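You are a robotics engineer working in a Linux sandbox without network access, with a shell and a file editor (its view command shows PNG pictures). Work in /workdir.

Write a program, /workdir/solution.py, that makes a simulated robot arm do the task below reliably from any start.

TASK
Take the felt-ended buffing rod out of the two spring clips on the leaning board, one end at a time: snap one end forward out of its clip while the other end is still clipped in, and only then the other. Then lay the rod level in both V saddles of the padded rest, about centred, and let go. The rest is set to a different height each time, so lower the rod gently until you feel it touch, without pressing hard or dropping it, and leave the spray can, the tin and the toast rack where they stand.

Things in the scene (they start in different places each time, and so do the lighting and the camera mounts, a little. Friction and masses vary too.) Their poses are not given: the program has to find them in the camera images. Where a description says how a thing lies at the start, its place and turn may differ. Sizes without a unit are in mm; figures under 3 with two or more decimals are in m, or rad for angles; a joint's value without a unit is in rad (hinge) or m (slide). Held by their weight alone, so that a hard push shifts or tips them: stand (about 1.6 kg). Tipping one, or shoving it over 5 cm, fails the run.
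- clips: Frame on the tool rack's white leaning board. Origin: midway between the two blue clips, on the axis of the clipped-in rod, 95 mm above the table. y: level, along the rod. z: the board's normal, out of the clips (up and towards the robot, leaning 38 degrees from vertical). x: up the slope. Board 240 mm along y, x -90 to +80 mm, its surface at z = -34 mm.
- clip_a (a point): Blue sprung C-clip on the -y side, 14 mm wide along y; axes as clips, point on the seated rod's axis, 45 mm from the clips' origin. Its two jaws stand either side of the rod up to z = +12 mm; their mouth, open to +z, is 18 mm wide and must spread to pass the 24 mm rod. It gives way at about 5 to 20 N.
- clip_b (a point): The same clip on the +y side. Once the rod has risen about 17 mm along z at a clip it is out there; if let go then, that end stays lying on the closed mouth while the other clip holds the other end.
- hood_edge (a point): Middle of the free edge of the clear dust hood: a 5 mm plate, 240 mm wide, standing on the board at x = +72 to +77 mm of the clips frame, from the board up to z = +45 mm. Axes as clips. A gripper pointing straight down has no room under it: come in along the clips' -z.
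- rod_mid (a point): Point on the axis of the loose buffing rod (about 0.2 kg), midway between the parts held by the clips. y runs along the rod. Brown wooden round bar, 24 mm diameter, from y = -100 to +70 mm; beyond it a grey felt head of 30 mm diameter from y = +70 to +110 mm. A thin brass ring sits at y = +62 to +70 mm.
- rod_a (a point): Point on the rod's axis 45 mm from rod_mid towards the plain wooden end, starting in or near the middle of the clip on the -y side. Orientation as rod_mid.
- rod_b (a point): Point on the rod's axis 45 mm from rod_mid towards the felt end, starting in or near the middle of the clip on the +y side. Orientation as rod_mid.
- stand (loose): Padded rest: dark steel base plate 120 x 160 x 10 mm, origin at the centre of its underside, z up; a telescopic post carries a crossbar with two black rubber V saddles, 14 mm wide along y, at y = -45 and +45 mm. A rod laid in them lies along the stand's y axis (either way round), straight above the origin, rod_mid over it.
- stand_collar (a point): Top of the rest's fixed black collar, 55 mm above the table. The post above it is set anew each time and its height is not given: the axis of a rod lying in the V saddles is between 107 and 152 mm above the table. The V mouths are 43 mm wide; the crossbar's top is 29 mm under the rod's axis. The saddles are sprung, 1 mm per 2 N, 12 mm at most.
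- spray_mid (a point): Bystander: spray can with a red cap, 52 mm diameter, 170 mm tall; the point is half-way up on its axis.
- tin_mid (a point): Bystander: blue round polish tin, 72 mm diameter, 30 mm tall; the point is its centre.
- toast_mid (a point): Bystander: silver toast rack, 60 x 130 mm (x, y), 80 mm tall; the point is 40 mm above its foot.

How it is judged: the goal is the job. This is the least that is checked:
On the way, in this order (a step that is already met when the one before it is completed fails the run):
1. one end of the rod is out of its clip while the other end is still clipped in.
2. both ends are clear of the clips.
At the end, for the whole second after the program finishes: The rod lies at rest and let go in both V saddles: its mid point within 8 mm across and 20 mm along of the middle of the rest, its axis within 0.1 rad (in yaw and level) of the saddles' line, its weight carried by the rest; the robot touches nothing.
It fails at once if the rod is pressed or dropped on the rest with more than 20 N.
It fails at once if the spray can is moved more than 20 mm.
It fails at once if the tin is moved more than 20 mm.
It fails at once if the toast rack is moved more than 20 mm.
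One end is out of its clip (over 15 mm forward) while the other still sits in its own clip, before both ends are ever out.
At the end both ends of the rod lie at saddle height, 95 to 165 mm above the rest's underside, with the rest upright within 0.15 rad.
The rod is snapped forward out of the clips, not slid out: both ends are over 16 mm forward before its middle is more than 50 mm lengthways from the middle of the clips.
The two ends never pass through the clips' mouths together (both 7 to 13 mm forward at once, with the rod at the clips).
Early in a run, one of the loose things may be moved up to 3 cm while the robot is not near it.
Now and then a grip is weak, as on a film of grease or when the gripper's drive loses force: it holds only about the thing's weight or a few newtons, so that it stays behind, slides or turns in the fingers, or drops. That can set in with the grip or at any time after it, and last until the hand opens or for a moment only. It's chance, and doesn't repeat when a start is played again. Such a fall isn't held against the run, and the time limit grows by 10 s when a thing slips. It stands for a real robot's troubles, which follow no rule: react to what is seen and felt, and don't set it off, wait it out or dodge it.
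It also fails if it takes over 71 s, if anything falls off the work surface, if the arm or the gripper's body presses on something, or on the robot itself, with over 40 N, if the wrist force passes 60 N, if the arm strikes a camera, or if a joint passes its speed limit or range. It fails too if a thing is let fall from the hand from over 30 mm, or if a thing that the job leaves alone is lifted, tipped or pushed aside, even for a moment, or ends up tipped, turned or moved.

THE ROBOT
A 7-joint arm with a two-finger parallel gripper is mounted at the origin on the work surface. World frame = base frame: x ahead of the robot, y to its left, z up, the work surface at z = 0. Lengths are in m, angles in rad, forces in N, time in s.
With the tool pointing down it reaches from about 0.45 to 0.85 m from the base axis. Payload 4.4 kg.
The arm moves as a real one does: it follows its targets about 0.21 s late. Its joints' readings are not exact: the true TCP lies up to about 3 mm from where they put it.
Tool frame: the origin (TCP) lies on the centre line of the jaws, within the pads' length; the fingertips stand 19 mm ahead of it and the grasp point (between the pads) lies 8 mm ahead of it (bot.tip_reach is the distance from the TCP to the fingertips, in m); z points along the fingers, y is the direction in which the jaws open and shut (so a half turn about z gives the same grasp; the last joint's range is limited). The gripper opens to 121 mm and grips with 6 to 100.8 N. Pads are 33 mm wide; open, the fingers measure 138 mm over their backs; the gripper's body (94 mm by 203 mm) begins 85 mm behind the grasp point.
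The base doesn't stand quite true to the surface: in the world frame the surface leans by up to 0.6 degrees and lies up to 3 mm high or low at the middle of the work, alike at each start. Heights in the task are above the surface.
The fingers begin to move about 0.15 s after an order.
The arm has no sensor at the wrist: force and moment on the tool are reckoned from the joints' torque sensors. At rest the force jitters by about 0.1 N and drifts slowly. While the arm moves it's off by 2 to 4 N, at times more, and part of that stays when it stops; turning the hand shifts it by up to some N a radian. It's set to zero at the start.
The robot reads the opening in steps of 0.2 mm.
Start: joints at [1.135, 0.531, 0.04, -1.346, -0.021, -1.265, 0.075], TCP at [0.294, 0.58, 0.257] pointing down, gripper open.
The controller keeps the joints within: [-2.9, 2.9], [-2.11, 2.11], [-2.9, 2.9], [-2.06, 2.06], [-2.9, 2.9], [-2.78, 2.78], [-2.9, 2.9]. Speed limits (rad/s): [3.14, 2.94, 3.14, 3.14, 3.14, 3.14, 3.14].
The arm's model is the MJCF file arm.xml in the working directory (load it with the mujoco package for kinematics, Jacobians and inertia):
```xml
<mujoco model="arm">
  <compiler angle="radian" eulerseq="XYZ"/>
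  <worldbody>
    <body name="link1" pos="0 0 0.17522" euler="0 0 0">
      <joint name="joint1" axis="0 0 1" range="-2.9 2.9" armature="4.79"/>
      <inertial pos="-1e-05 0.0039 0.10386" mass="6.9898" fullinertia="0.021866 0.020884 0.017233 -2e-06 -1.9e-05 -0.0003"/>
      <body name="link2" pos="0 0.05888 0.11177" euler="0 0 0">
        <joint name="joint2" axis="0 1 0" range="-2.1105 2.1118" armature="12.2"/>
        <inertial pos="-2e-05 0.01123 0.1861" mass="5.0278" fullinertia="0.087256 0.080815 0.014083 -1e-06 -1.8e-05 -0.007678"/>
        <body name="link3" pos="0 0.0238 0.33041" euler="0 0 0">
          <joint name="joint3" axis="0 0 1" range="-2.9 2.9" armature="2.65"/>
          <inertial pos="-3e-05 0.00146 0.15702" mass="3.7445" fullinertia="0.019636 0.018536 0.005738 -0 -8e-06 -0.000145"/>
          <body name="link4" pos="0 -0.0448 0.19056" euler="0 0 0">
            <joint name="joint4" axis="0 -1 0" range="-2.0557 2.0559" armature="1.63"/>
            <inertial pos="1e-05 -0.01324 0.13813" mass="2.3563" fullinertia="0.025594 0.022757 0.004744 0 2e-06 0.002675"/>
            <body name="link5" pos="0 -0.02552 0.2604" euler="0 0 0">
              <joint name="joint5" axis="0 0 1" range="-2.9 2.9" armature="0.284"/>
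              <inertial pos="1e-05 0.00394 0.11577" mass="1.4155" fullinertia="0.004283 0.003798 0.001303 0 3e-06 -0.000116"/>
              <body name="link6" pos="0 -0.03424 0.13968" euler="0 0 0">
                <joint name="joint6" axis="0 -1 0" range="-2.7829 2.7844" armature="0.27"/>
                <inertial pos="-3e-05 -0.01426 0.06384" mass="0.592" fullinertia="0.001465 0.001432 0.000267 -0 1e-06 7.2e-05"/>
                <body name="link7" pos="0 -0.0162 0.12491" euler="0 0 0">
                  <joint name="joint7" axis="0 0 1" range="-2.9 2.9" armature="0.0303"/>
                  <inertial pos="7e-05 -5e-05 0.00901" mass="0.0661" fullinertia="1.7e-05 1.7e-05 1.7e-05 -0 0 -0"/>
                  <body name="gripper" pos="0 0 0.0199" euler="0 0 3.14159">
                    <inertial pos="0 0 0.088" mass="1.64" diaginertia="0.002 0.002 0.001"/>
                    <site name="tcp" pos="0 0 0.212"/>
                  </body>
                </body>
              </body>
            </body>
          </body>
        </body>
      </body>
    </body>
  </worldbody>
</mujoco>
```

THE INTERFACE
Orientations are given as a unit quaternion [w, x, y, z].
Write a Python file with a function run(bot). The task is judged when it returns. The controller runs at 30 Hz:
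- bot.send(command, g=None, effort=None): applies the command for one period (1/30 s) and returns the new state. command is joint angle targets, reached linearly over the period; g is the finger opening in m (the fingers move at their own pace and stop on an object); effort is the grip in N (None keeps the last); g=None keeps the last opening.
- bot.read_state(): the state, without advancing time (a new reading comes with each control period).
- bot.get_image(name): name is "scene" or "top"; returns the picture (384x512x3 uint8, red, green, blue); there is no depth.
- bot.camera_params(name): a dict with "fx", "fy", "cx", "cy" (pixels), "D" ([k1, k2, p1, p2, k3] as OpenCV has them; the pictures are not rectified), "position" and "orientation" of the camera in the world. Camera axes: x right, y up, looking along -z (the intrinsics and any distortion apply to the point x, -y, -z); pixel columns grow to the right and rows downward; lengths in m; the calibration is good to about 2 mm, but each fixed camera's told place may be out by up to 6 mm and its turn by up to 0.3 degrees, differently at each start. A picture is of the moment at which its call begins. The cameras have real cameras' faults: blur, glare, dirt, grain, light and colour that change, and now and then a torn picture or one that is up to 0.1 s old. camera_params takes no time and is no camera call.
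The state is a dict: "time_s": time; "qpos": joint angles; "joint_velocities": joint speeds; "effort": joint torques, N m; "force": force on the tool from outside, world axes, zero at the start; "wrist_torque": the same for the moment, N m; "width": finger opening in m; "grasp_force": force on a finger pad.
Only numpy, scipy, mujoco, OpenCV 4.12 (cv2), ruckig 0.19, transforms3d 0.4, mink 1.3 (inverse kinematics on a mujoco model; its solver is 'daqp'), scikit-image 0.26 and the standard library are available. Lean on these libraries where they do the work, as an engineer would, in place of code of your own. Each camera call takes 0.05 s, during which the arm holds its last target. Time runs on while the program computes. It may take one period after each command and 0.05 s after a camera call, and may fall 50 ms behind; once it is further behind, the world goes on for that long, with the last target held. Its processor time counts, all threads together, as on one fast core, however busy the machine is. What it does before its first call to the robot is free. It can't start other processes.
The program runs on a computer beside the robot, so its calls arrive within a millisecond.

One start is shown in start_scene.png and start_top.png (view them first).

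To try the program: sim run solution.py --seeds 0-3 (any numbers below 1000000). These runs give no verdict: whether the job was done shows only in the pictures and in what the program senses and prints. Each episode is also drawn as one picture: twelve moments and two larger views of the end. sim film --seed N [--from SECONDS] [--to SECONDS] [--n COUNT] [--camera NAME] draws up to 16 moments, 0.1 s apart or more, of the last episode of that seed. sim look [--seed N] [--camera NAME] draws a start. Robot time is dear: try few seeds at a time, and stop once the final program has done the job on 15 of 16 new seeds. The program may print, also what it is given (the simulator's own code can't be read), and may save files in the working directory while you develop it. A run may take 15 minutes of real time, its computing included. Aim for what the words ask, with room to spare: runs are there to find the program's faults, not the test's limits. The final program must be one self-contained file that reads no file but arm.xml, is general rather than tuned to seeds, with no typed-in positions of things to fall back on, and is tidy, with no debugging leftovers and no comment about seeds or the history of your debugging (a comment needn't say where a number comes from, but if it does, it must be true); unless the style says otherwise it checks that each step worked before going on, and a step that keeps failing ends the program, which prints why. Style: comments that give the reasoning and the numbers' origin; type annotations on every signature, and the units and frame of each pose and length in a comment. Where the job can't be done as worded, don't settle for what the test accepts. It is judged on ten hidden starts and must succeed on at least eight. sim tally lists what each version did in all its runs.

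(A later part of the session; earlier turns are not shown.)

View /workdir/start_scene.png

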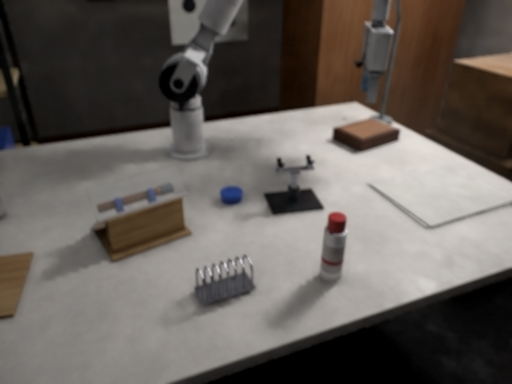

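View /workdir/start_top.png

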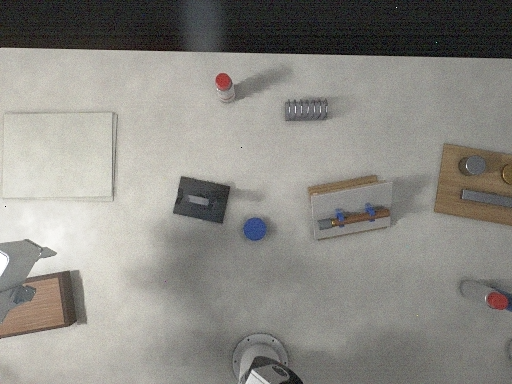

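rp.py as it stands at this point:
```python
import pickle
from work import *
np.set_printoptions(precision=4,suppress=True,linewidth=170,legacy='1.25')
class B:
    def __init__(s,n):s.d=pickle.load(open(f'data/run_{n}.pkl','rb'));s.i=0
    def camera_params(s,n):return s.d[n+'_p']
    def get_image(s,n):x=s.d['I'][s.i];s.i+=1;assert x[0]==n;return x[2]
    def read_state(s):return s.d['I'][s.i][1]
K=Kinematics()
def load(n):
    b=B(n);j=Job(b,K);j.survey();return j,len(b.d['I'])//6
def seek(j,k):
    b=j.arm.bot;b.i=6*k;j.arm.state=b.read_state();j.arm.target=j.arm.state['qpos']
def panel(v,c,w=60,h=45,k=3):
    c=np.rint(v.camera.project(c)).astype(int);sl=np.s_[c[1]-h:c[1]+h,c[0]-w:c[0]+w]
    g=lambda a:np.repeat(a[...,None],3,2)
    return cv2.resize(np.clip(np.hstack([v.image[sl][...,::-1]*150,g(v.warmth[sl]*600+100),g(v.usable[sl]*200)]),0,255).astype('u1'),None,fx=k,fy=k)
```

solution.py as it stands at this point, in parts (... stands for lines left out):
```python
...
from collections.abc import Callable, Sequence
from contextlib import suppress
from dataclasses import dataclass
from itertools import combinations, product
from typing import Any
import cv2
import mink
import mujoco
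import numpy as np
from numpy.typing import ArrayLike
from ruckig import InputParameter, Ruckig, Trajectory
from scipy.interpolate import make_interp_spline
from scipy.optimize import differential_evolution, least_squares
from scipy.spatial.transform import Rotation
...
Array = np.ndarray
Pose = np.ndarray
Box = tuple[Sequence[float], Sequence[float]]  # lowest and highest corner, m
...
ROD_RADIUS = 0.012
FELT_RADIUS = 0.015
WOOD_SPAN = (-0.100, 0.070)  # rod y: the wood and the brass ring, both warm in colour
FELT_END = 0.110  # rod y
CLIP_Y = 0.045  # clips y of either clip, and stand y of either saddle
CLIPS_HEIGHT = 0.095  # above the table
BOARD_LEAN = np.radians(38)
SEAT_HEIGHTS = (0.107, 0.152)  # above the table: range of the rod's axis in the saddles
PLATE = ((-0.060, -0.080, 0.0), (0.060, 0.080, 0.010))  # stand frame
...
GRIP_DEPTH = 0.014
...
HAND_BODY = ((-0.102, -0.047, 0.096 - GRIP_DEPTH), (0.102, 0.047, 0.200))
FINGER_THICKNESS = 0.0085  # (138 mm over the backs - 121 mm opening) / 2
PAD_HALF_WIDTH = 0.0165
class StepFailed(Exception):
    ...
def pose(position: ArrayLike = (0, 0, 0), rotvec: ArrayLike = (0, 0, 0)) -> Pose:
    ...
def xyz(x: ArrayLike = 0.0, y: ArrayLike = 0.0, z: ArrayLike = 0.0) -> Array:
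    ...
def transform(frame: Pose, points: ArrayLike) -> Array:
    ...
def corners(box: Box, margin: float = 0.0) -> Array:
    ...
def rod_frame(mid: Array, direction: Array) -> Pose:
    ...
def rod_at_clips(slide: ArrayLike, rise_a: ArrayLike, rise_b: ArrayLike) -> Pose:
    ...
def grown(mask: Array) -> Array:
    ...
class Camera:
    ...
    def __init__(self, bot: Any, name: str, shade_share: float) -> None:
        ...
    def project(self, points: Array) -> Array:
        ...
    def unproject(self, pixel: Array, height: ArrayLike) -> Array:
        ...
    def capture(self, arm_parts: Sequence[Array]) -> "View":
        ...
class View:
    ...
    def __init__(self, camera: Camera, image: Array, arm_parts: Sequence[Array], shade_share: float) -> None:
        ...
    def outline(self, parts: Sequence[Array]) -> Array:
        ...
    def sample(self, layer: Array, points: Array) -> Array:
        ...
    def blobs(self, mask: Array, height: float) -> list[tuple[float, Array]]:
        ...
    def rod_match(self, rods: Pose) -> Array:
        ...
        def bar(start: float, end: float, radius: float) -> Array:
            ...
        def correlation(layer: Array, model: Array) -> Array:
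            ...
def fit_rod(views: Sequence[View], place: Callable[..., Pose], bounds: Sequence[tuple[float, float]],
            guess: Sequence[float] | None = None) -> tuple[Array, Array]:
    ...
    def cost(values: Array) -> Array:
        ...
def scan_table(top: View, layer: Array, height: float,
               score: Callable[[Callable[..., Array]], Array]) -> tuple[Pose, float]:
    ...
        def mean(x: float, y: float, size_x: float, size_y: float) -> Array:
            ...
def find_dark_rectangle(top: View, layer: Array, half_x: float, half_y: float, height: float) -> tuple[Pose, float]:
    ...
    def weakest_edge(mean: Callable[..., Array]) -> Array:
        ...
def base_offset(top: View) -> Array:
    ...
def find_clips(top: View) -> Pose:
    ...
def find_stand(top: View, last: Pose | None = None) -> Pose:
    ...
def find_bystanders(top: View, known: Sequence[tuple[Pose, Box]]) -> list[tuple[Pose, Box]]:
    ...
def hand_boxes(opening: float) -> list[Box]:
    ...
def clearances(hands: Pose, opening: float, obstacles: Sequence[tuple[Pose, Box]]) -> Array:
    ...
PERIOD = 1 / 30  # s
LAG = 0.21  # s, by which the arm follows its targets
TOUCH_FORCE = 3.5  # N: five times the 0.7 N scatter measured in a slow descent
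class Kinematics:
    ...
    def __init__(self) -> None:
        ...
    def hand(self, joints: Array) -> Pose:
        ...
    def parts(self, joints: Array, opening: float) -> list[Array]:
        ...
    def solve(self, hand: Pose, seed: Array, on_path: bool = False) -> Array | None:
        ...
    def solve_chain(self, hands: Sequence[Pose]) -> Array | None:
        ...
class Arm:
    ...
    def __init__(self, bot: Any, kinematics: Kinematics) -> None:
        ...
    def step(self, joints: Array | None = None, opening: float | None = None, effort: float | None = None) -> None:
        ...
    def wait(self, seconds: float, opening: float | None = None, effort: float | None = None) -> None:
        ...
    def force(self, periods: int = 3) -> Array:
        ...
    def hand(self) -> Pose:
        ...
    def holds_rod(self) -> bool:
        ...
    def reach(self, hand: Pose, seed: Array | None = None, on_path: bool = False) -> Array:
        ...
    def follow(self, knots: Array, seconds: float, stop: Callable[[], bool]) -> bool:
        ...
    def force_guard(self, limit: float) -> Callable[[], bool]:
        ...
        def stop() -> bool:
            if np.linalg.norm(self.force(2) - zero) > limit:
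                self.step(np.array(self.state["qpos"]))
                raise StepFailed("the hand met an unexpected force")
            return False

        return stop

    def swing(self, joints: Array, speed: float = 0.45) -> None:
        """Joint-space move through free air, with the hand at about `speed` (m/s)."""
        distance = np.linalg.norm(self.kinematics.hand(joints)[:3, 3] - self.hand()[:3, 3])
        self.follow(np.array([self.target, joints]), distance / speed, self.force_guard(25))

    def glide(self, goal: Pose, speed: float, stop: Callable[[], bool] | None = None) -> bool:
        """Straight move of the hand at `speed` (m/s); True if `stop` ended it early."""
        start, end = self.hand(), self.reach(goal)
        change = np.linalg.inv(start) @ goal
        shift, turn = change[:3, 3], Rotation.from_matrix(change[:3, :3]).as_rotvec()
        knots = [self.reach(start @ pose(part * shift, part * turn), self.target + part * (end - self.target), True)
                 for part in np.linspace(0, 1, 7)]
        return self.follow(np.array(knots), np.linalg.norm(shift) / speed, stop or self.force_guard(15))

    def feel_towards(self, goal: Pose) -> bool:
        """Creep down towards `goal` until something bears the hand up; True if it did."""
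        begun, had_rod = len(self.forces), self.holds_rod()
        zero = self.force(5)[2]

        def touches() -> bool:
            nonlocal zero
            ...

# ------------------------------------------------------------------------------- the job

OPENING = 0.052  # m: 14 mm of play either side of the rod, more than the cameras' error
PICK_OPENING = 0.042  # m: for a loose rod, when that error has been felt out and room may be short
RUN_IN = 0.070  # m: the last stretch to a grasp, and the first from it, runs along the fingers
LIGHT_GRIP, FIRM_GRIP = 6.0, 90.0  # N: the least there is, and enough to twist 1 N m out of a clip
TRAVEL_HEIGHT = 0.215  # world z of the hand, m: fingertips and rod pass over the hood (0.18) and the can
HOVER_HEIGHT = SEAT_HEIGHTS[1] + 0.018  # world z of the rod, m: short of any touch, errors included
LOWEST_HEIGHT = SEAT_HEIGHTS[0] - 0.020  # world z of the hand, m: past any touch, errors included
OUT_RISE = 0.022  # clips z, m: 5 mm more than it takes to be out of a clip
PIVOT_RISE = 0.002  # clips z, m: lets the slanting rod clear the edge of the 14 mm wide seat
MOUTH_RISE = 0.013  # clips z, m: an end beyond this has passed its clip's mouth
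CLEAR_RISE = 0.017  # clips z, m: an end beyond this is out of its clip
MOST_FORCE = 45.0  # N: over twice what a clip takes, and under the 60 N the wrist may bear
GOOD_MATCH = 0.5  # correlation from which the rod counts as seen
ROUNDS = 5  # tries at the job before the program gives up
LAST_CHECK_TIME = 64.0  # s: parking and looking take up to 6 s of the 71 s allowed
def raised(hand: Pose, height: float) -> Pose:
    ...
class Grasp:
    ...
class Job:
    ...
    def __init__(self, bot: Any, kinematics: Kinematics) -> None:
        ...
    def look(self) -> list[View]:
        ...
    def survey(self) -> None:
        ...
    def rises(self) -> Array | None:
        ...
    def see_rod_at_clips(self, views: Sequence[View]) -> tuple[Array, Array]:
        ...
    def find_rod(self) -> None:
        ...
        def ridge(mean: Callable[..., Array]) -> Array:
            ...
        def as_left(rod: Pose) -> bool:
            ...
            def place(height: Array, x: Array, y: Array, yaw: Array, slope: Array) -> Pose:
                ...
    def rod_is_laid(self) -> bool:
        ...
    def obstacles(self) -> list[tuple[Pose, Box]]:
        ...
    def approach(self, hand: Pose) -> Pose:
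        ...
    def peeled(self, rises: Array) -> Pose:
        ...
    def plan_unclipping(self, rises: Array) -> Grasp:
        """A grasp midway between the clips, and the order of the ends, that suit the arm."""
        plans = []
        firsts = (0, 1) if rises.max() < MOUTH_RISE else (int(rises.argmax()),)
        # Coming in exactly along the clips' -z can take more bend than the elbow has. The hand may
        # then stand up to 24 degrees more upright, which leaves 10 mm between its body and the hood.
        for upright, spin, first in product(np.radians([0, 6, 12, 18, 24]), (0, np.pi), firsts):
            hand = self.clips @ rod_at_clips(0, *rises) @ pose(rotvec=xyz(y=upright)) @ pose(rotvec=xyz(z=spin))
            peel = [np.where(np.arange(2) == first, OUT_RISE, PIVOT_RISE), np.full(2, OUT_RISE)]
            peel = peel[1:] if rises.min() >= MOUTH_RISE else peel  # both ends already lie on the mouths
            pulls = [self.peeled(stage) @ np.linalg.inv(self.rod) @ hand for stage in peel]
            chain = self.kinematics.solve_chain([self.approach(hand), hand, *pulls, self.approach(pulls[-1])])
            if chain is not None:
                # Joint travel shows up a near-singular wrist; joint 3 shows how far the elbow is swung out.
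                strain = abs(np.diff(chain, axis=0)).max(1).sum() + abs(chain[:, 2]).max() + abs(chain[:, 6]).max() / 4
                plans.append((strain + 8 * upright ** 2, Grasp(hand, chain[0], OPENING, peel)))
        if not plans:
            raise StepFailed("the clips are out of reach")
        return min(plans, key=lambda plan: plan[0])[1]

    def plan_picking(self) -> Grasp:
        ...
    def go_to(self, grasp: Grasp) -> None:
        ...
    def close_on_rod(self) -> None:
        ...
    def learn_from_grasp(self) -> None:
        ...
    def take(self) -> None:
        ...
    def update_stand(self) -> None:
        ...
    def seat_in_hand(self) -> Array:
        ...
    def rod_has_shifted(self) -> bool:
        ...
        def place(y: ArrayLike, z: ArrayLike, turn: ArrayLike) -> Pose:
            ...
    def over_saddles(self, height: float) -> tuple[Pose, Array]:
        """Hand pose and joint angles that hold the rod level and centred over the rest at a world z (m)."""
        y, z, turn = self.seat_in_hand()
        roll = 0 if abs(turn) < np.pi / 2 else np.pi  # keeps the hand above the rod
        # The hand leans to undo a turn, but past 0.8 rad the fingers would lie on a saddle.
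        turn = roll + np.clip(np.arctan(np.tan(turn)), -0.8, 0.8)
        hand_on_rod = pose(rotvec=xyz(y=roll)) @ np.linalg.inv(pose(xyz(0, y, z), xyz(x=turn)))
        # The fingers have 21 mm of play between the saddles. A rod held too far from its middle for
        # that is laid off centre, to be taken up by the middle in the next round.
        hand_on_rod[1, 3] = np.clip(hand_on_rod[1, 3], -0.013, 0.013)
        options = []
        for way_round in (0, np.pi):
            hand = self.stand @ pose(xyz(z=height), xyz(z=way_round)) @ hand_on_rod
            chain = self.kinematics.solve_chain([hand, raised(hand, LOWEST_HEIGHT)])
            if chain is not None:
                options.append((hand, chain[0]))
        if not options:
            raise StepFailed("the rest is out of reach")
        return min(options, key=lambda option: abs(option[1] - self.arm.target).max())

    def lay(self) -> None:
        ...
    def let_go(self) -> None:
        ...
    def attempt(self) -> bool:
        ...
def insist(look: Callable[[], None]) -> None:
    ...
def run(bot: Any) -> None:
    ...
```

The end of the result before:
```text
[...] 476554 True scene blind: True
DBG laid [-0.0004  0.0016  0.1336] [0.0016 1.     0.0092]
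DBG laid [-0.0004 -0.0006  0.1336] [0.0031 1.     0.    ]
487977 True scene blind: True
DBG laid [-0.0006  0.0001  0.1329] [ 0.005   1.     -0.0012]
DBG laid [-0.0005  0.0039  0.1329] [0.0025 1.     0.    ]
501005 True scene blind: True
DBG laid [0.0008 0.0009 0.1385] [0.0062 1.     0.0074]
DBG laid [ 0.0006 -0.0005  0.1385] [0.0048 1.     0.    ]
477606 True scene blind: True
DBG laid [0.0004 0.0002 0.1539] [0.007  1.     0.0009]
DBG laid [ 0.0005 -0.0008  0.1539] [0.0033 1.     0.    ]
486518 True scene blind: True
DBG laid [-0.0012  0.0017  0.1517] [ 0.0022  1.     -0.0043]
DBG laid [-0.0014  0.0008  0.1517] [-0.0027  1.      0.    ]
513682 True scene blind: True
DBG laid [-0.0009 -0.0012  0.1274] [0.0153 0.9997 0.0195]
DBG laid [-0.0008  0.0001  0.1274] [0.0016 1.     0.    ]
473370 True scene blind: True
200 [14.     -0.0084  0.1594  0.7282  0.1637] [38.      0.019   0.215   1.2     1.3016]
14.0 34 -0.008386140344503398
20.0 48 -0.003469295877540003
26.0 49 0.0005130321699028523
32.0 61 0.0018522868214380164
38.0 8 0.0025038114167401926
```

```bash
cd /workdir; cat > mc.py <<'E'
from rp import *
class Fake:
    def __init__(s,st):s.st=dict(st);s.Q=[]
    def send(s,q,g,e):s.Q.append(np.array(q));s.st=dict(s.st,qpos=np.array(q),width=g or s.st['width']);return s.st
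rng=np.random.default_rng(0);R=[];j,m=load(494086)
for i in range(200):
    sg=rng.choice([-1,1]);c=(rng.uniform(.44,.7),sg*rng.uniform(.16,.32),.095);yaw=rng.uniform(-.32,.32)
    j.clips=pose(c,xyz(z=yaw))@pose(rotvec=xyz(y=-BOARD_LEAN));j.rod=j.clips;j.stand=pose((rng.uniform(.44,.72),-sg*rng.uniform(.09,.3),0),xyz(z=rng.uniform(-.4,.4)))
    f=Fake(j.arm.state);A=j.arm;A.bot=f;A.target=j.parked
    try:
        g=j.plan_unclipping(np.zeros(2));A.swing(g.above);n0=len(f.Q);j.go_to(g);j.held=np.linalg.inv(A.hand())@j.rod;n=len(f.Q)
        for s in g.peel:A.glide(j.peeled(s)@np.linalg.inv(j.held),.008)
        n1=len(f.Q);A.glide(j.approach(A.hand()),.12);n2=len(f.Q);A.swing(j.over_saddles(TRAVEL_HEIGHT)[1],.25);n3=len(f.Q);A.glide(j.over_saddles(HOVER_HEIGHT)[0],.06);A.glide(raised(A.hand(),LOWEST_HEIGHT),.1);A.glide(j.approach(A.hand()),.15);A.swing(j.parked)
    except StepFailed as e:print(np.round(c,3),round(yaw,2),j.stand[:2,3],e);continue
    H=np.array([K.hand(q) for q in f.Q]);hb=((0.072,-0.12,-0.034),(0.077,0.12,0.045));hood=[(j.clips,hb)]
    P=np.array([transform(h@j.held,xyz(y=np.linspace(-.1,.11,12))) for h in H[n1:n3]]);l=transform(np.linalg.inv(j.clips),P)
    rh=np.linalg.norm(l-l.clip(*hb),axis=-1).min()-.015
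    cl=lambda a,b,o:clearances(H[a:b],o,hood).min()
    R.append((np.degrees(np.arccos(g.hand[2,2])),cl(0,n0,OPENING),cl(n0,n,OPENING),cl(n,n2,.024),cl(n2,n3,.024),cl(n3,None,.042),rh,P[n2-n1:,:,2].min(),H[:n0,2,3].min(),abs(np.diff(f.Q,axis=0)).max()*30,abs(np.diff(f.Q,2,axis=0)).max()*900))
R=np.array(R);print(len(R),R[:,-2:].max(0),'\ntilt n | swing-in approach peel carry park rod-hood rod-minz swing-minz')
for t in np.unique(R[:,0].round()):k=R[:,0].round()==t;print(t,k.sum(),R[k,1:-2].min(0))
E
python mc.py
```

```text
DBG survey [0.5921 0.2476 0.095 ] [ 0.6012 -0.1522  0.    ] 0.00675803541557145 [-0.002  -0.0102] 0.8830542436280007
200 [1.2    3.6445] 
tilt n | swing-in approach peel carry park rod-hood rod-minz swing-minz
14.0 34 [ 0.0125  0.0057 -0.0025 -0.0084  0.0378 -0.0138  0.1594  0.215 ]
20.0 48 [ 0.0078  0.0094  0.0028 -0.0035  0.0305  0.0017  0.1838  0.215 ]
26.0 49 [ 0.0057  0.0134  0.0144  0.0005  0.0319 -0.003   0.1829  0.2149]
32.0 61 [ 0.0033  0.0168  0.026   0.0019  0.031  -0.0082  0.1721  0.2122]
38.0 8 [0.0025 0.019  0.0331 0.0026 0.198  0.001  0.1689 0.2121]
```

```bash
cd /workdir; python - <<'E'
s=open('work.py').read()
def rep(a,b):
    global s
    assert s.count(a)==1,(s.count(a),a)
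    s=s.replace(a,b)
rep("        return min(options, key=lambda option: abs(option[1] - self.arm.target).max())","        # The way round that turns the hand least: a half turn would sweep the rod's end over the hood.\n        return max(options, key=lambda option: option[0][:3, 1] @ self.arm.hand()[:3, 1])")
rep("TRAVEL_HEIGHT = 0.215","TRAVEL_HEIGHT = 0.230")
rep("np.radians([0, 6, 12, 18, 24])","np.radians([0, 6, 12, 15, 18, 21, 24])")
rep("8 * upright ** 2","16 * upright ** 2")
open('work.py','w').write(s)
s=open('mc.py').read()
s=s.replace("    cl=lambda a,b,o:clearances(H[a:b],o,hood).min()\n","""    E=transform(j.clips,np.vstack([xyz(x,np.linspace(-.12,.12,81),.045) for x in(.072,.077)]))
    def cl(a,b,o):
        l=(E[None]-H[a:b,None,:3,3])@H[a:b,:3,:3];return min(np.linalg.norm(l-l.clip(*bx),axis=-1).min() for bx in hand_boxes(o))
""")
open('mc.py','w').write(s)
E
python mc.py
```

```text
DBG survey [0.5921 0.2476 0.095 ] [ 0.6012 -0.1522  0.    ] 0.00675803541557145 [-0.002  -0.0102] 0.8830542436280007
200 [1.2037 3.7532] 
tilt n | swing-in approach peel carry park rod-hood rod-minz swing-minz
14.0 2 [0.0464 0.0051 0.0096 0.0063 0.0843 0.0008 0.1735 0.23  ]
17.0 8 [ 0.0363  0.0071  0.0124  0.      0.0526 -0.015   0.1458  0.23  ]
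20.0 18 [ 0.0344  0.0094  0.0154  0.      0.0489 -0.015   0.1477  0.23  ]
23.0 16 [ 0.0318  0.0116  0.0186  0.      0.0449 -0.015   0.1407  0.2225]
26.0 60 [ 0.03    0.014   0.022   0.      0.0442 -0.015   0.1391  0.2213]
32.0 73 [ 0.0238  0.0184  0.0292  0.0108  0.0435 -0.015   0.1454  0.2247]
38.0 23 [ 0.0186  0.0228  0.0369  0.0153  0.0785 -0.0047  0.1786  0.217 ]
```

```bash
cd /workdir; python - <<'E'
s=open('work.py').read()
def rep(a,b):
    global s
    assert s.count(a)==1,(s.count(a),a)
    s=s.replace(a,b)
def between(a,b,c):
    global s
    i=s.index(a);j=s.index(b,i);s=s[:i]+c+s[j:]
between("        # The way round that turns the hand least","    def lay(",'''        # Prefer the way round that takes less joint travel and spares the rod a half turn.
        now, along = self.arm.target, self.arm.hand()[:3, 1]
        return min(options, key=lambda option: abs(option[1] - now).max() - option[0][:3, 1] @ along)

''')
between("    def swing(","    def glide(",'''    def swing(self, joints: Array, speed: float = 0.45) -> None:
        """Move round the base through free air to joint angles (rad), the hand at about `speed` (m/s)."""
        start, goal = self.hand(), self.kinematics.hand(joints)
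        knots = []
        for part in np.linspace(0, 1, 9):
            # Blending the joints alone can let the hand sag and dip one end of the rod,
            # so its height and the slope of its y axis are made to change evenly.
            blend = self.target + part * (joints - self.target)
            hand, even = self.kinematics.hand(blend), start + part * (goal - start)
            across = rod_frame(hand[:3, 3], hand[:3, 1])[:3, 0]
            levelling = Rotation.from_rotvec(across * (np.arcsin(even[2, 1]) - np.arcsin(hand[2, 1])))
            hand[:3, :3], hand[2, 3] = levelling.as_matrix() @ hand[:3, :3], even[2, 3]
            knots.append(self.reach(hand, blend, True))
        self.follow(np.array(knots), np.linalg.norm((goal - start)[:3, 3]) / speed, self.force_guard(25))

''')
rep("which leaves 10 mm between its body and the hood","which leaves 9 mm between its body and the hood")
open('work.py','w').write(s)
E
python mc.py
```

```text
DBG survey [0.5921 0.2476 0.095 ] [ 0.6012 -0.1522  0.    ] 0.00675803541557145 [-0.002  -0.0102] 0.8830542436280007
200 [1.258  4.0193] 
tilt n | swing-in approach peel carry park rod-hood rod-minz swing-minz
14.0 2 [0.0418 0.0051 0.0096 0.0388 0.0843 0.0361 0.23   0.23  ]
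17.0 8 [0.0333 0.0071 0.0124 0.0366 0.0525 0.0371 0.2299 0.23  ]
20.0 18 [0.0322 0.0094 0.0154 0.034  0.0487 0.0371 0.2298 0.23  ]
23.0 16 [0.0306 0.0116 0.0186 0.0336 0.0447 0.0371 0.2299 0.23  ]
26.0 60 [0.0298 0.014  0.022  0.0318 0.0438 0.037  0.2297 0.23  ]
32.0 73 [0.0259 0.0184 0.0292 0.0301 0.0435 0.0369 0.2295 0.23  ]
38.0 23 [0.0235 0.0228 0.0369 0.0301 0.0786 0.0366 0.2294 0.23  ]
```

```bash
cd /workdir; grep -v DBG work.py > solution.py; awk 'length>120{print FILENAME": "FNR}' solution.py; python - <<'E'
import ast,re
s=open('solution.py').read();t=ast.parse(s)
for n in ast.walk(t):
    if isinstance(n,ast.FunctionDef):
        if n.returns is None or any(a.annotation is None and a.arg!='self' for a in n.args.args):print('unannotated',n.name)
        if len(re.findall(r'\b'+n.name+r'\b',s))<2:print('unused',n.name)
for n in set(re.findall(r'^([A-Z_]+)\b',s,re.M)):
    if len(re.findall(r'\b'+n+r'\b',s))<2:print('unused',n)
E
sed -n 1,135p solution.py; sim run solution.py --seeds 100-103
```

```text
"""Unclip the buffing rod one end at a time and lay it in the saddles of the rest.

The program repeats one round until the cameras show the rod lying in the rest:
look, take the rod from wherever it is, carry it over, lower it by feel, let go.
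A slip or any other failed check ends the round, and the next starts with a new look.

Units are m, rad, N and s. A Pose is a 4x4 matrix, in the world frame unless a comment
names another. The frames used, besides the task's clips and stand frames:
  rod:  origin at rod_mid, y along the rod towards the felt (its roll means nothing).
  hand: origin between the pads where the rod's axis is held, x the way the jaws
        open, y along a held rod, z back towards the wrist.
"""
from collections.abc import Callable, Sequence
from contextlib import suppress
from dataclasses import dataclass
from itertools import combinations, product
from typing import Any

import cv2
import mink
import mujoco
import numpy as np
from numpy.typing import ArrayLike
from ruckig import InputParameter, Ruckig, Trajectory
from scipy.interpolate import make_interp_spline
from scipy.optimize import differential_evolution, least_squares
from scipy.spatial.transform import Rotation

cv2.setNumThreads(1)  # all threads' time is charged, so more of them gain nothing

Array = np.ndarray
Pose = np.ndarray
Box = tuple[Sequence[float], Sequence[float]]  # lowest and highest corner, m

# Sizes from the task description, m and rad.
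ROD_RADIUS = 0.012
FELT_RADIUS = 0.015
WOOD_SPAN = (-0.100, 0.070)  # rod y: the wood and the brass ring, both warm in colour
FELT_END = 0.110  # rod y
CLIP_Y = 0.045  # clips y of either clip, and stand y of either saddle
CLIPS_HEIGHT = 0.095  # above the table
BOARD_LEAN = np.radians(38)
SEAT_HEIGHTS = (0.107, 0.152)  # above the table: range of the rod's axis in the saddles
PLATE = ((-0.060, -0.080, 0.0), (0.060, 0.080, 0.010))  # stand frame

# The rod's axis is held this far behind the fingertips, m: the pads then cover the whole
# rod, and the tips stay well short of the board (34 mm) and the crossbar (29 mm).
GRIP_DEPTH = 0.014
# Hand frame. The body starts 85 mm behind the grasp point, which is 11 mm behind the tips.
HAND_BODY = ((-0.102, -0.047, 0.096 - GRIP_DEPTH), (0.102, 0.047, 0.200))
FINGER_THICKNESS = 0.0085  # (138 mm over the backs - 121 mm opening) / 2
PAD_HALF_WIDTH = 0.0165


class StepFailed(Exception):
    """A step's check showed that it did not work."""


# ------------------------------------------------------------------------------ geometry

def pose(position: ArrayLike = (0, 0, 0), rotvec: ArrayLike = (0, 0, 0)) -> Pose:
    """Pose, or stack of poses, from positions (m) and rotation vectors (rad)."""
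    position, rotvec = np.broadcast_arrays(np.asarray(position, float), np.asarray(rotvec, float))
    result = np.zeros(position.shape[:-1] + (4, 4))
    result[..., :3, :3] = Rotation.from_rotvec(rotvec.copy()).as_matrix()
    result[..., :3, 3] = position
    result[..., 3, 3] = 1
    return result


def xyz(x: ArrayLike = 0.0, y: ArrayLike = 0.0, z: ArrayLike = 0.0) -> Array:
    """Vectors from broadcast components."""
    return np.stack(np.broadcast_arrays(x, y, z), axis=-1).astype(float)


def transform(frame: Pose, points: ArrayLike) -> Array:
    """Points (m) given in `frame`, expressed in that frame's parent."""
    return np.asarray(points) @ frame[:3, :3].T + frame[:3, 3]


def corners(box: Box, margin: float = 0.0) -> Array:
    """The eight corners (m, in the box's frame) of a box widened all round by `margin` (m)."""
    return np.array(list(product(*((low - margin, high + margin) for low, high in zip(*box)))))


def rod_frame(mid: Array, direction: Array) -> Pose:
    """Rod frame with a level x axis, from rod_mid (world, m) and the way to the felt."""
    yaw = np.arctan2(-direction[0], direction[1])
    slope = np.arctan2(direction[2], np.hypot(*direction[:2]))
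    return pose(mid, xyz(z=yaw)) @ pose(rotvec=xyz(x=slope))


def rod_at_clips(slide: ArrayLike, rise_a: ArrayLike, rise_b: ArrayLike) -> Pose:
    """Rod in the clips frame: slid along y, and risen along z at clips a and b (all m)."""
    slope = (rise_b - rise_a) / (2 * CLIP_Y)
    return pose(xyz(y=slide, z=(rise_a + rise_b) / 2 + slope * slide), xyz(x=np.arctan(slope)))


# ---------------------------------------------------------------------------- perception

def grown(mask: Array) -> Array:
    """A pixel mask widened by one pixel, to take in its blurred rim."""
    return cv2.dilate(mask.astype(np.uint8), np.ones((3, 3))) > 0


class Camera:
    """A fixed camera. Its told position (world, m) is corrected as the run learns better."""

    def __init__(self, bot: Any, name: str, shade_share: float) -> None:
        told = bot.camera_params(name)
        self.bot, self.name = bot, name
        self.shade_share = shade_share  # how much the rod's dark outline counts beside its colour
        self.position = np.array(told["position"], float)
        self.axes = Rotation.from_quat(told["orientation"], scalar_first=True).as_matrix() * [1, -1, -1]
        self.focal = np.array([told["fx"], told["fy"]])
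        self.centre = np.array([told["cx"], told["cy"]])
        self.matrix = np.array([[told["fx"], 0, told["cx"]], [0, told["fy"], told["cy"]], [0, 0, 1]])
        self.distortion = np.array(told["D"], float)
        self.clutter: Array | bool = False  # pixels of other things with the rod's colour

    def project(self, points: Array) -> Array:
        """Pixels (column, row) of the undistorted picture for world points (m)."""
        local = (points - self.position) @ self.axes
        return (self.centre + self.focal * local[..., :2] / np.maximum(local[..., 2:], 0.05)).astype(np.float32)

    def unproject(self, pixel: Array, height: ArrayLike) -> Array:
        """World point (m) on a pixel's ray at each given world z (m)."""
        ray = self.axes @ np.append((pixel - self.centre) / self.focal, 1)
        return self.position + np.multiply.outer((height - self.position[2]) / ray[2], ray)

    def capture(self, arm_parts: Sequence[Array]) -> "View":
        """Take a picture. `arm_parts` are sets of world points (m) whose hulls hide things."""
        # The median of three frames drops a torn one and calms the grain. Each is first
        # divided by the colour of the table, which fills most of the picture's middle.
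        frames = [self.bot.get_image(self.name) for _ in range(3)]
seed 100: ran (33.32 s, 1.82 s of it while the program computed)
  peaks (forces smoothed over 0.04 s; joint_speed as a share of its limit): {'wrist_N': 14.66, 'joint_speed': 0.38}
  printed:
    The rod stands 21 mm out of clip a and -1 mm out of clip b.
    The rod stands 22 mm out of clip a and 22 mm out of clip b.
    Done: the cameras show the rod lying in the saddles.
seed 101: ran (35.14 s, 1.64 s of it while the program computed)
  peaks (forces smoothed over 0.04 s; joint_speed as a share of its limit): {'wrist_N': 15.98, 'joint_speed': 0.38}
  printed:
    The rod stands 2 mm out of clip a and 22 mm out of clip b.
    The rod stands 22 mm out of clip a and 22 mm out of clip b.
    Done: the cameras show the rod lying in the saddles.
seed 102: ran (33.5 s, 1.83 s of it while the program computed)
  peaks (forces smoothed over 0.04 s; joint_speed as a share of its limit): {'wrist_N': 14.12, 'joint_speed': 0.35}
  printed:
    The rod stands 22 mm out of clip a and 2 mm out of clip b.
    The rod stands 23 mm out of clip a and 22 mm out of clip b.
    Done: the cameras show the rod lying in the saddles.
seed 103: ran (31.73 s, 1.47 s of it while the program computed)
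  peaks (forces smoothed over 0.04 s; joint_speed as a share of its limit): {'wrist_N': 18.28, 'joint_speed': 0.38}
  printed:
    The rod stands 2 mm out of clip a and 20 mm out of clip b.
    The rod stands 23 mm out of clip a and 21 mm out of clip b.
    Done: the cameras show the rod lying in the saddles.
seed 100 drawn, picture: /workdir/pics/film_30_100.png
seed 101 drawn, picture: /workdir/pics/film_30_101.png
seed 102 drawn, picture: /workdir/pics/film_30_102.png
seed 103 drawn, picture: /workdir/pics/film_30_103.png
4 run
```

```bash
cd /workdir; md5sum solution.py; sim run solution.py --seeds 104-109
```

```text
877c7580df5fa321e1d204b7b079dc05  solution.py
seed 104: ran (31.17 s, 1.27 s of it while the program computed)
  peaks (forces smoothed over 0.04 s; joint_speed as a share of its limit): {'wrist_N': 14.74, 'joint_speed': 0.34}
  printed:
    The rod stands 21 mm out of clip a and -0 mm out of clip b.
    The rod stands 22 mm out of clip a and 21 mm out of clip b.
    Done: the cameras show the rod lying in the saddles.
seed 105: ran (34.62 s, 2.05 s of it while the program computed)
  peaks (forces smoothed over 0.04 s; joint_speed as a share of its limit): {'wrist_N': 14.94, 'joint_speed': 0.36}
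  printed:
    The rod stands 20 mm out of clip a and 1 mm out of clip b.
    The rod stands 22 mm out of clip a and 22 mm out of clip b.
    Done: the cameras show the rod lying in the saddles.
seed 106: ran (35.13 s, 1.76 s of it while the program computed)
  peaks (forces smoothed over 0.04 s; joint_speed as a share of its limit): {'wrist_N': 17.01, 'joint_speed': 0.38}
  printed:
    The rod stands 1 mm out of clip a and 22 mm out of clip b.
    The rod stands 22 mm out of clip a and 22 mm out of clip b.
    Done: the cameras show the rod lying in the saddles.
seed 107: ran (37.19 s, 1.82 s of it while the program computed)
  peaks (forces smoothed over 0.04 s; joint_speed as a share of its limit): {'wrist_N': 14.42, 'joint_speed': 0.32}
  printed:
    The rod stands 20 mm out of clip a and 1 mm out of clip b.
    The rod stands 22 mm out of clip a and 22 mm out of clip b.
    Done: the cameras show the rod lying in the saddles.
seed 108: ran (35.75 s, 1.95 s of it while the program computed)
  peaks (forces smoothed over 0.04 s; joint_speed as a share of its limit): {'wrist_N': 17.06, 'joint_speed': 0.36}
  printed:
    The rod stands 21 mm out of clip a and 0 mm out of clip b.
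    The rod stands 22 mm out of clip a and 21 mm out of clip b.
    Done: the cameras show the rod lying in the saddles.
seed 109: ran (34.55 s, 1.85 s of it while the program computed)
  peaks (forces smoothed over 0.04 s; joint_speed as a share of its limit): {'wrist_N': 17.95, 'joint_speed': 0.38}
  printed:
    The rod stands 2 mm out of clip a and 22 mm out of clip b.
    The rod stands 22 mm out of clip a and 23 mm out of clip b.
    Done: the cameras show the rod lying in the saddles.
seed 104 drawn, picture: /workdir/pics/film_36_104.png
seed 105 drawn, picture: /workdir/pics/film_36_105.png
seed 106 drawn, picture: /workdir/pics/film_36_106.png
seed 107 drawn, picture: /workdir/pics/film_36_107.png
seed 108 drawn, picture: /workdir/pics/film_36_108.png
seed 109 drawn, picture: /workdir/pics/film_36_109.png
6 run
```

```bash
cd /workdir; sim run solution.py --seeds 110-115; python - <<'E'
import cv2,glob,numpy as np
O=[]
for s in range(100,116):
    I=cv2.imread(glob.glob(f'pics/film_*_{s}.png')[0])
    a=cv2.resize(I[:225,:300],None,fx=2,fy=2,interpolation=cv2.INTER_CUBIC)[150:400,90:490];b=I[675:,600:][150:400,90:490].copy()
    cv2.putText(a,f'{s} start',(4,16),0,.55,(0,255,255));cv2.putText(b,'end',(4,16),0,.55,(0,255,255));O.append(np.hstack([a,b]))
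for k in(0,1):cv2.imwrite(f'pics/end{k}.png',np.vstack([np.hstack(O[8*k+i:8*k+i+2]) for i in(0,2,4,6)]))
E
```

View /workdir/pics/end0.png

View /workdir/pics/end1.png

```text
seed 110: ran (32.02 s, 1.66 s of it while the program computed)
  peaks (forces smoothed over 0.04 s; joint_speed as a share of its limit): {'wrist_N': 18.94, 'joint_speed': 0.38}
  printed:
    The rod stands 2 mm out of clip a and 22 mm out of clip b.
    The rod stands 22 mm out of clip a and 23 mm out of clip b.
    Done: the cameras show the rod lying in the saddles.
seed 111: ran (33.0 s, 2.2 s of it while the program computed)
  peaks (forces smoothed over 0.04 s; joint_speed as a share of its limit): {'wrist_N': 14.26, 'joint_speed': 0.38}
  printed:
    The rod stands 21 mm out of clip a and -2 mm out of clip b.
    The rod stands 23 mm out of clip a and 22 mm out of clip b.
    Done: the cameras show the rod lying in the saddles.
seed 112: ran (31.72 s, 1.99 s of it while the program computed)
  peaks (forces smoothed over 0.04 s; joint_speed as a share of its limit): {'wrist_N': 15.58, 'joint_speed': 0.32}
  printed:
    The rod stands 22 mm out of clip a and 2 mm out of clip b.
    The rod stands 22 mm out of clip a and 22 mm out of clip b.
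    Done: the cameras show the rod lying in the saddles.
seed 113: ran (35.29 s, 1.96 s of it while the program computed)
  peaks (forces smoothed over 0.04 s; joint_speed as a share of its limit): {'wrist_N': 15.56, 'joint_speed': 0.36}
  printed:
    The rod stands 21 mm out of clip a and 1 mm out of clip b.
    The rod stands 22 mm out of clip a and 22 mm out of clip b.
    Done: the cameras show the rod lying in the saddles.
seed 114: ran (34.3 s, 1.8 s of it while the program computed)
  peaks (forces smoothed over 0.04 s; joint_speed as a share of its limit): {'wrist_N': 15.78, 'joint_speed': 0.38}
  printed:
    The rod stands 1 mm out of clip a and 23 mm out of clip b.
    The rod stands 22 mm out of clip a and 22 mm out of clip b.
    Done: the cameras show the rod lying in the saddles.
seed 115: ran (35.26 s, 1.62 s of it while the program computed)
  peaks (forces smoothed over 0.04 s; joint_speed as a share of its limit): {'wrist_N': 15.49, 'joint_speed': 0.38}
  printed:
    The rod stands 2 mm out of clip a and 22 mm out of clip b.
    The rod stands 22 mm out of clip a and 22 mm out of clip b.
    Done: the cameras show the rod lying in the saddles.
seed 110 drawn, picture: /workdir/pics/film_42_110.png
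seed 111 drawn, picture: /workdir/pics/film_42_111.png
seed 112 drawn, picture: /workdir/pics/film_42_112.png
seed 113 drawn, picture: /workdir/pics/film_42_113.png
seed 114 drawn, picture: /workdir/pics/film_42_114.png
seed 115 drawn, picture: /workdir/pics/film_42_115.png
6 run
```

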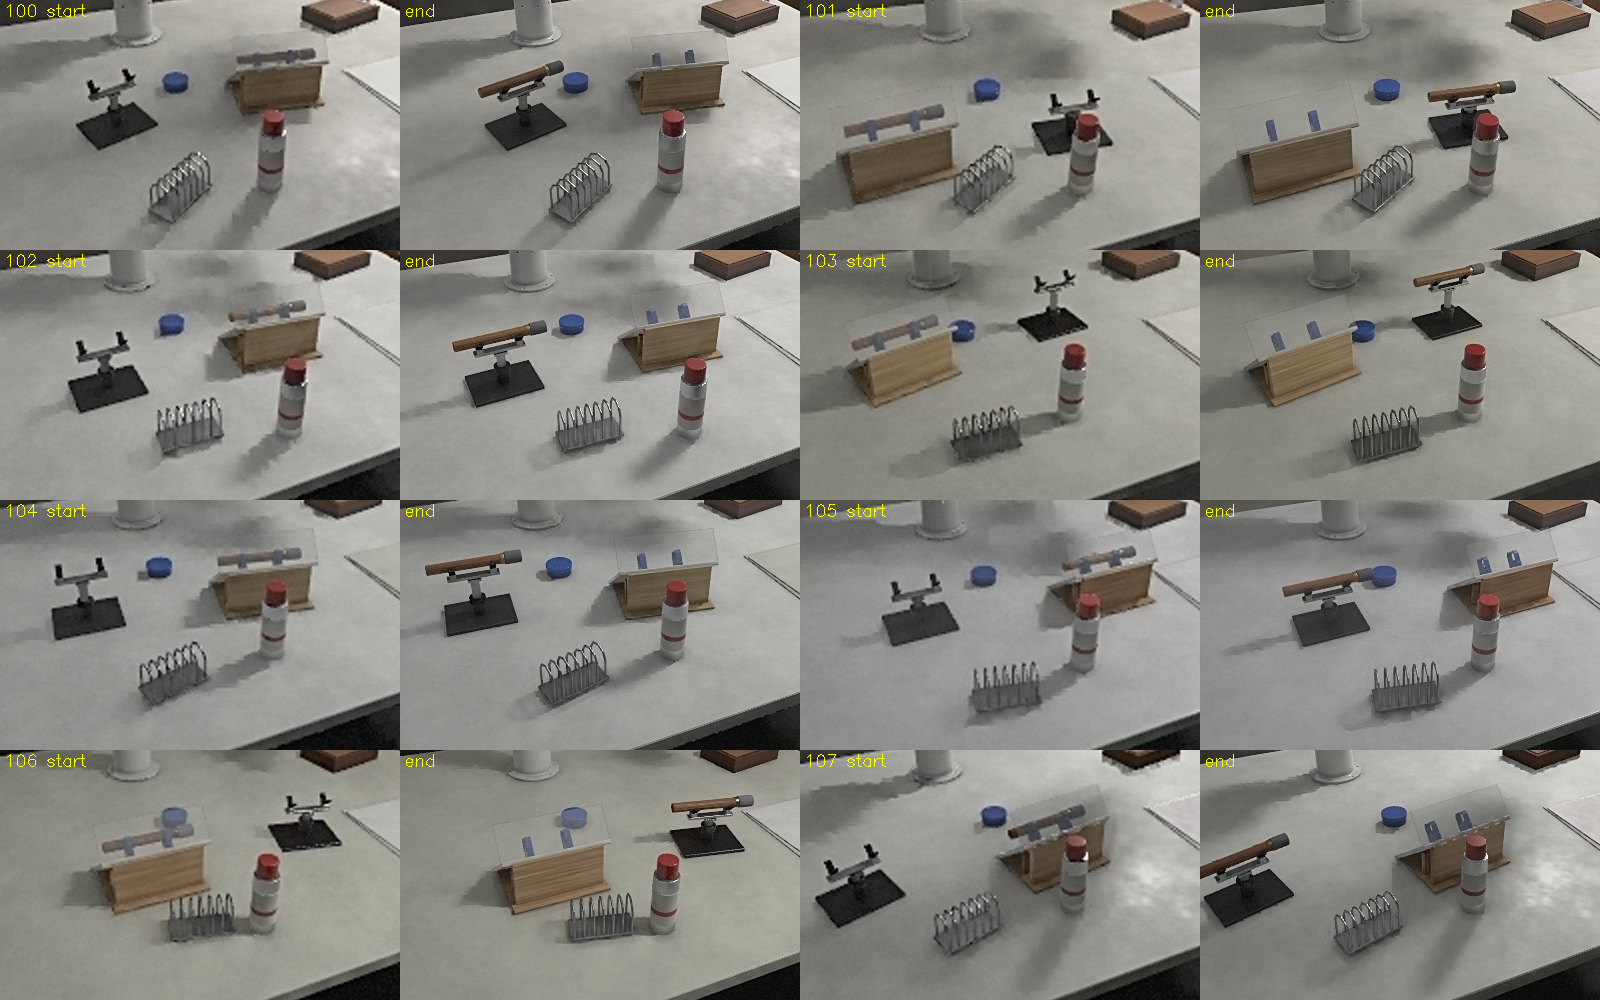

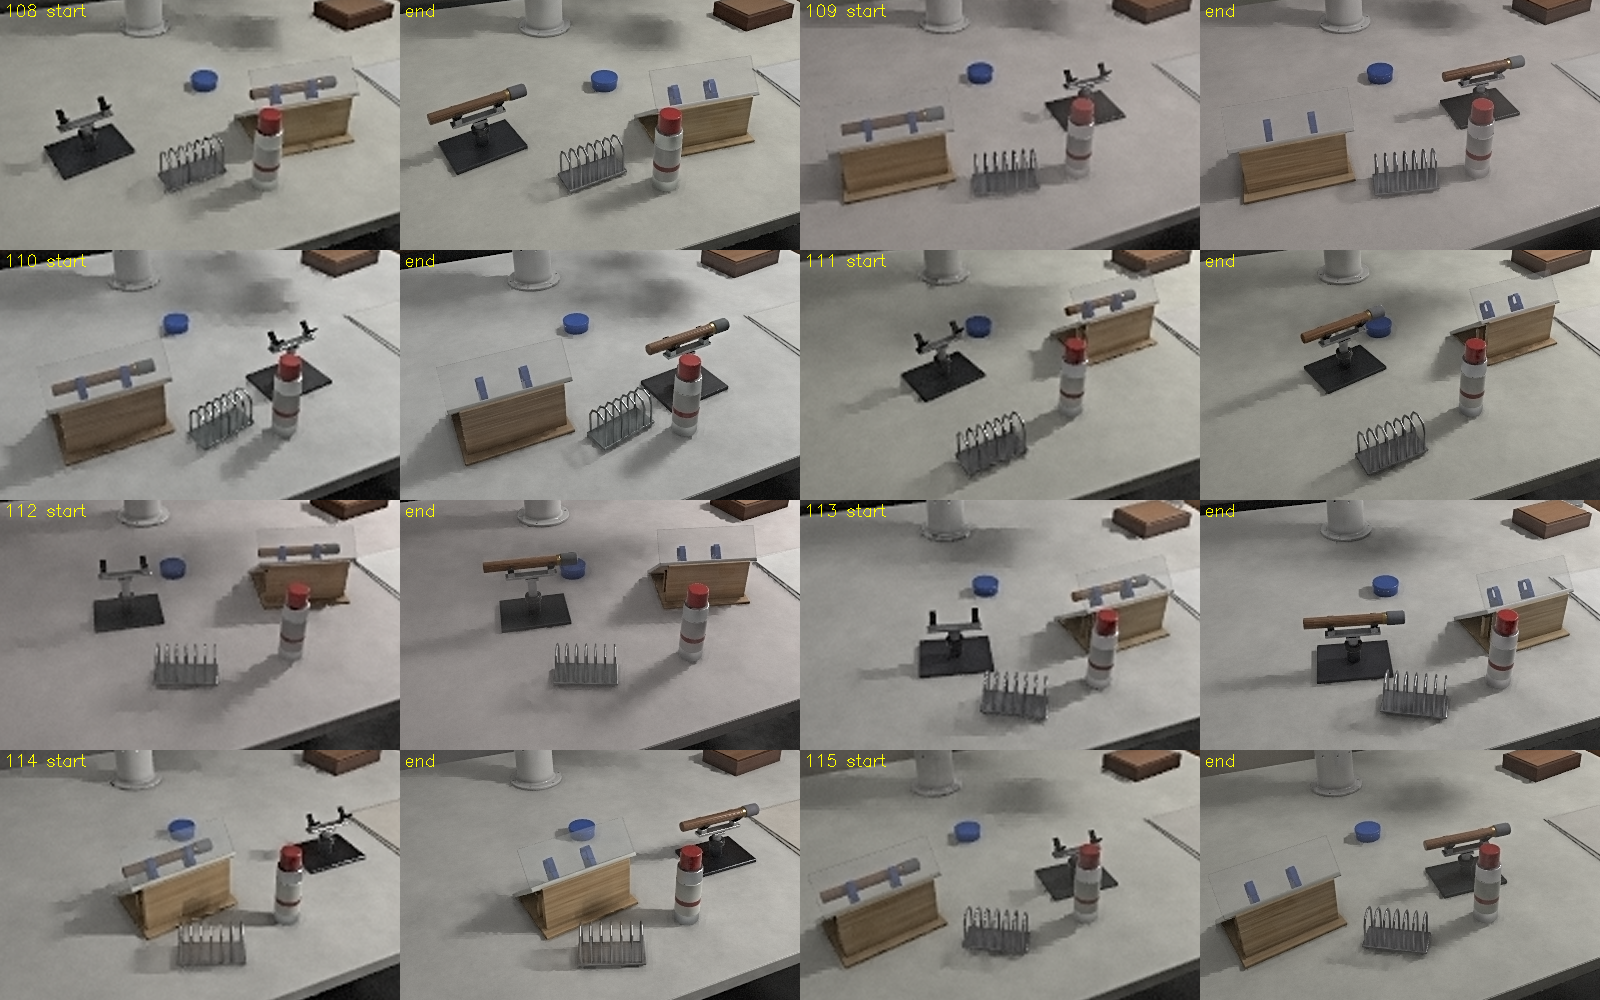

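```bash
cd /workdir; md5sum solution.py; grep -n -i -e dbg -e pickle -e "open(" solution.py; sim tally
```

```text
877c7580df5fa321e1d204b7b079dc05  solution.py
versions 1-2: 9 runs
version 3, dev.py: 2 runs, on seeds 0-1; peak wrist force 16 N, highest fall 0 mm, largest shift of a thing to be left alone 0 mm
version 4, dev.py: 6 runs, on seeds 2-7; peak wrist force 18 N, highest fall 0 mm, largest shift of a thing to be left alone 0 mm
version 5, inj.py: 1 runs, on seeds 2; peak wrist force 15 N, highest fall 0 mm, largest shift of a thing to be left alone 0 mm
version 6, inj.py: 1 runs, on seeds 3; peak wrist force 61 N, highest fall 65 mm, largest shift of a thing to be left alone 1 mm
version 7, inj.py: 1 runs, on seeds 6; peak wrist force 16 N, highest fall 16 mm, largest shift of a thing to be left alone 0 mm
version 8, inj.py: 1 runs, on seeds 3; peak wrist force 65 N, highest fall 0 mm, largest shift of a thing to be left alone 0 mm
version 9, inj.py: 1 runs, on seeds 2; peak wrist force 15 N, highest fall 91 mm, largest shift of a thing to be left alone 0 mm
version 10, inj.py: 1 runs, on seeds 7; peak wrist force 16 N, highest fall 28 mm, largest shift of a thing to be left alone 0 mm
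version 11, inj.py: 1 runs, on seeds 3; peak wrist force 17 N, highest fall 68 mm, largest shift of a thing to be left alone 1 mm
version 12, inj.py: 1 runs, on seeds 2; peak wrist force 15 N, highest fall 113 mm, largest shift of a thing to be left alone 0 mm
version 13, inj.py: 1 runs, on seeds 5; peak wrist force 19 N, highest fall 0 mm, largest shift of a thing to be left alone 0 mm
version 14, solution.py as it stands: 16 runs, on seeds 100-115; peak wrist force 19 N, highest fall 0 mm, largest shift of a thing to be left alone 0 mm
```

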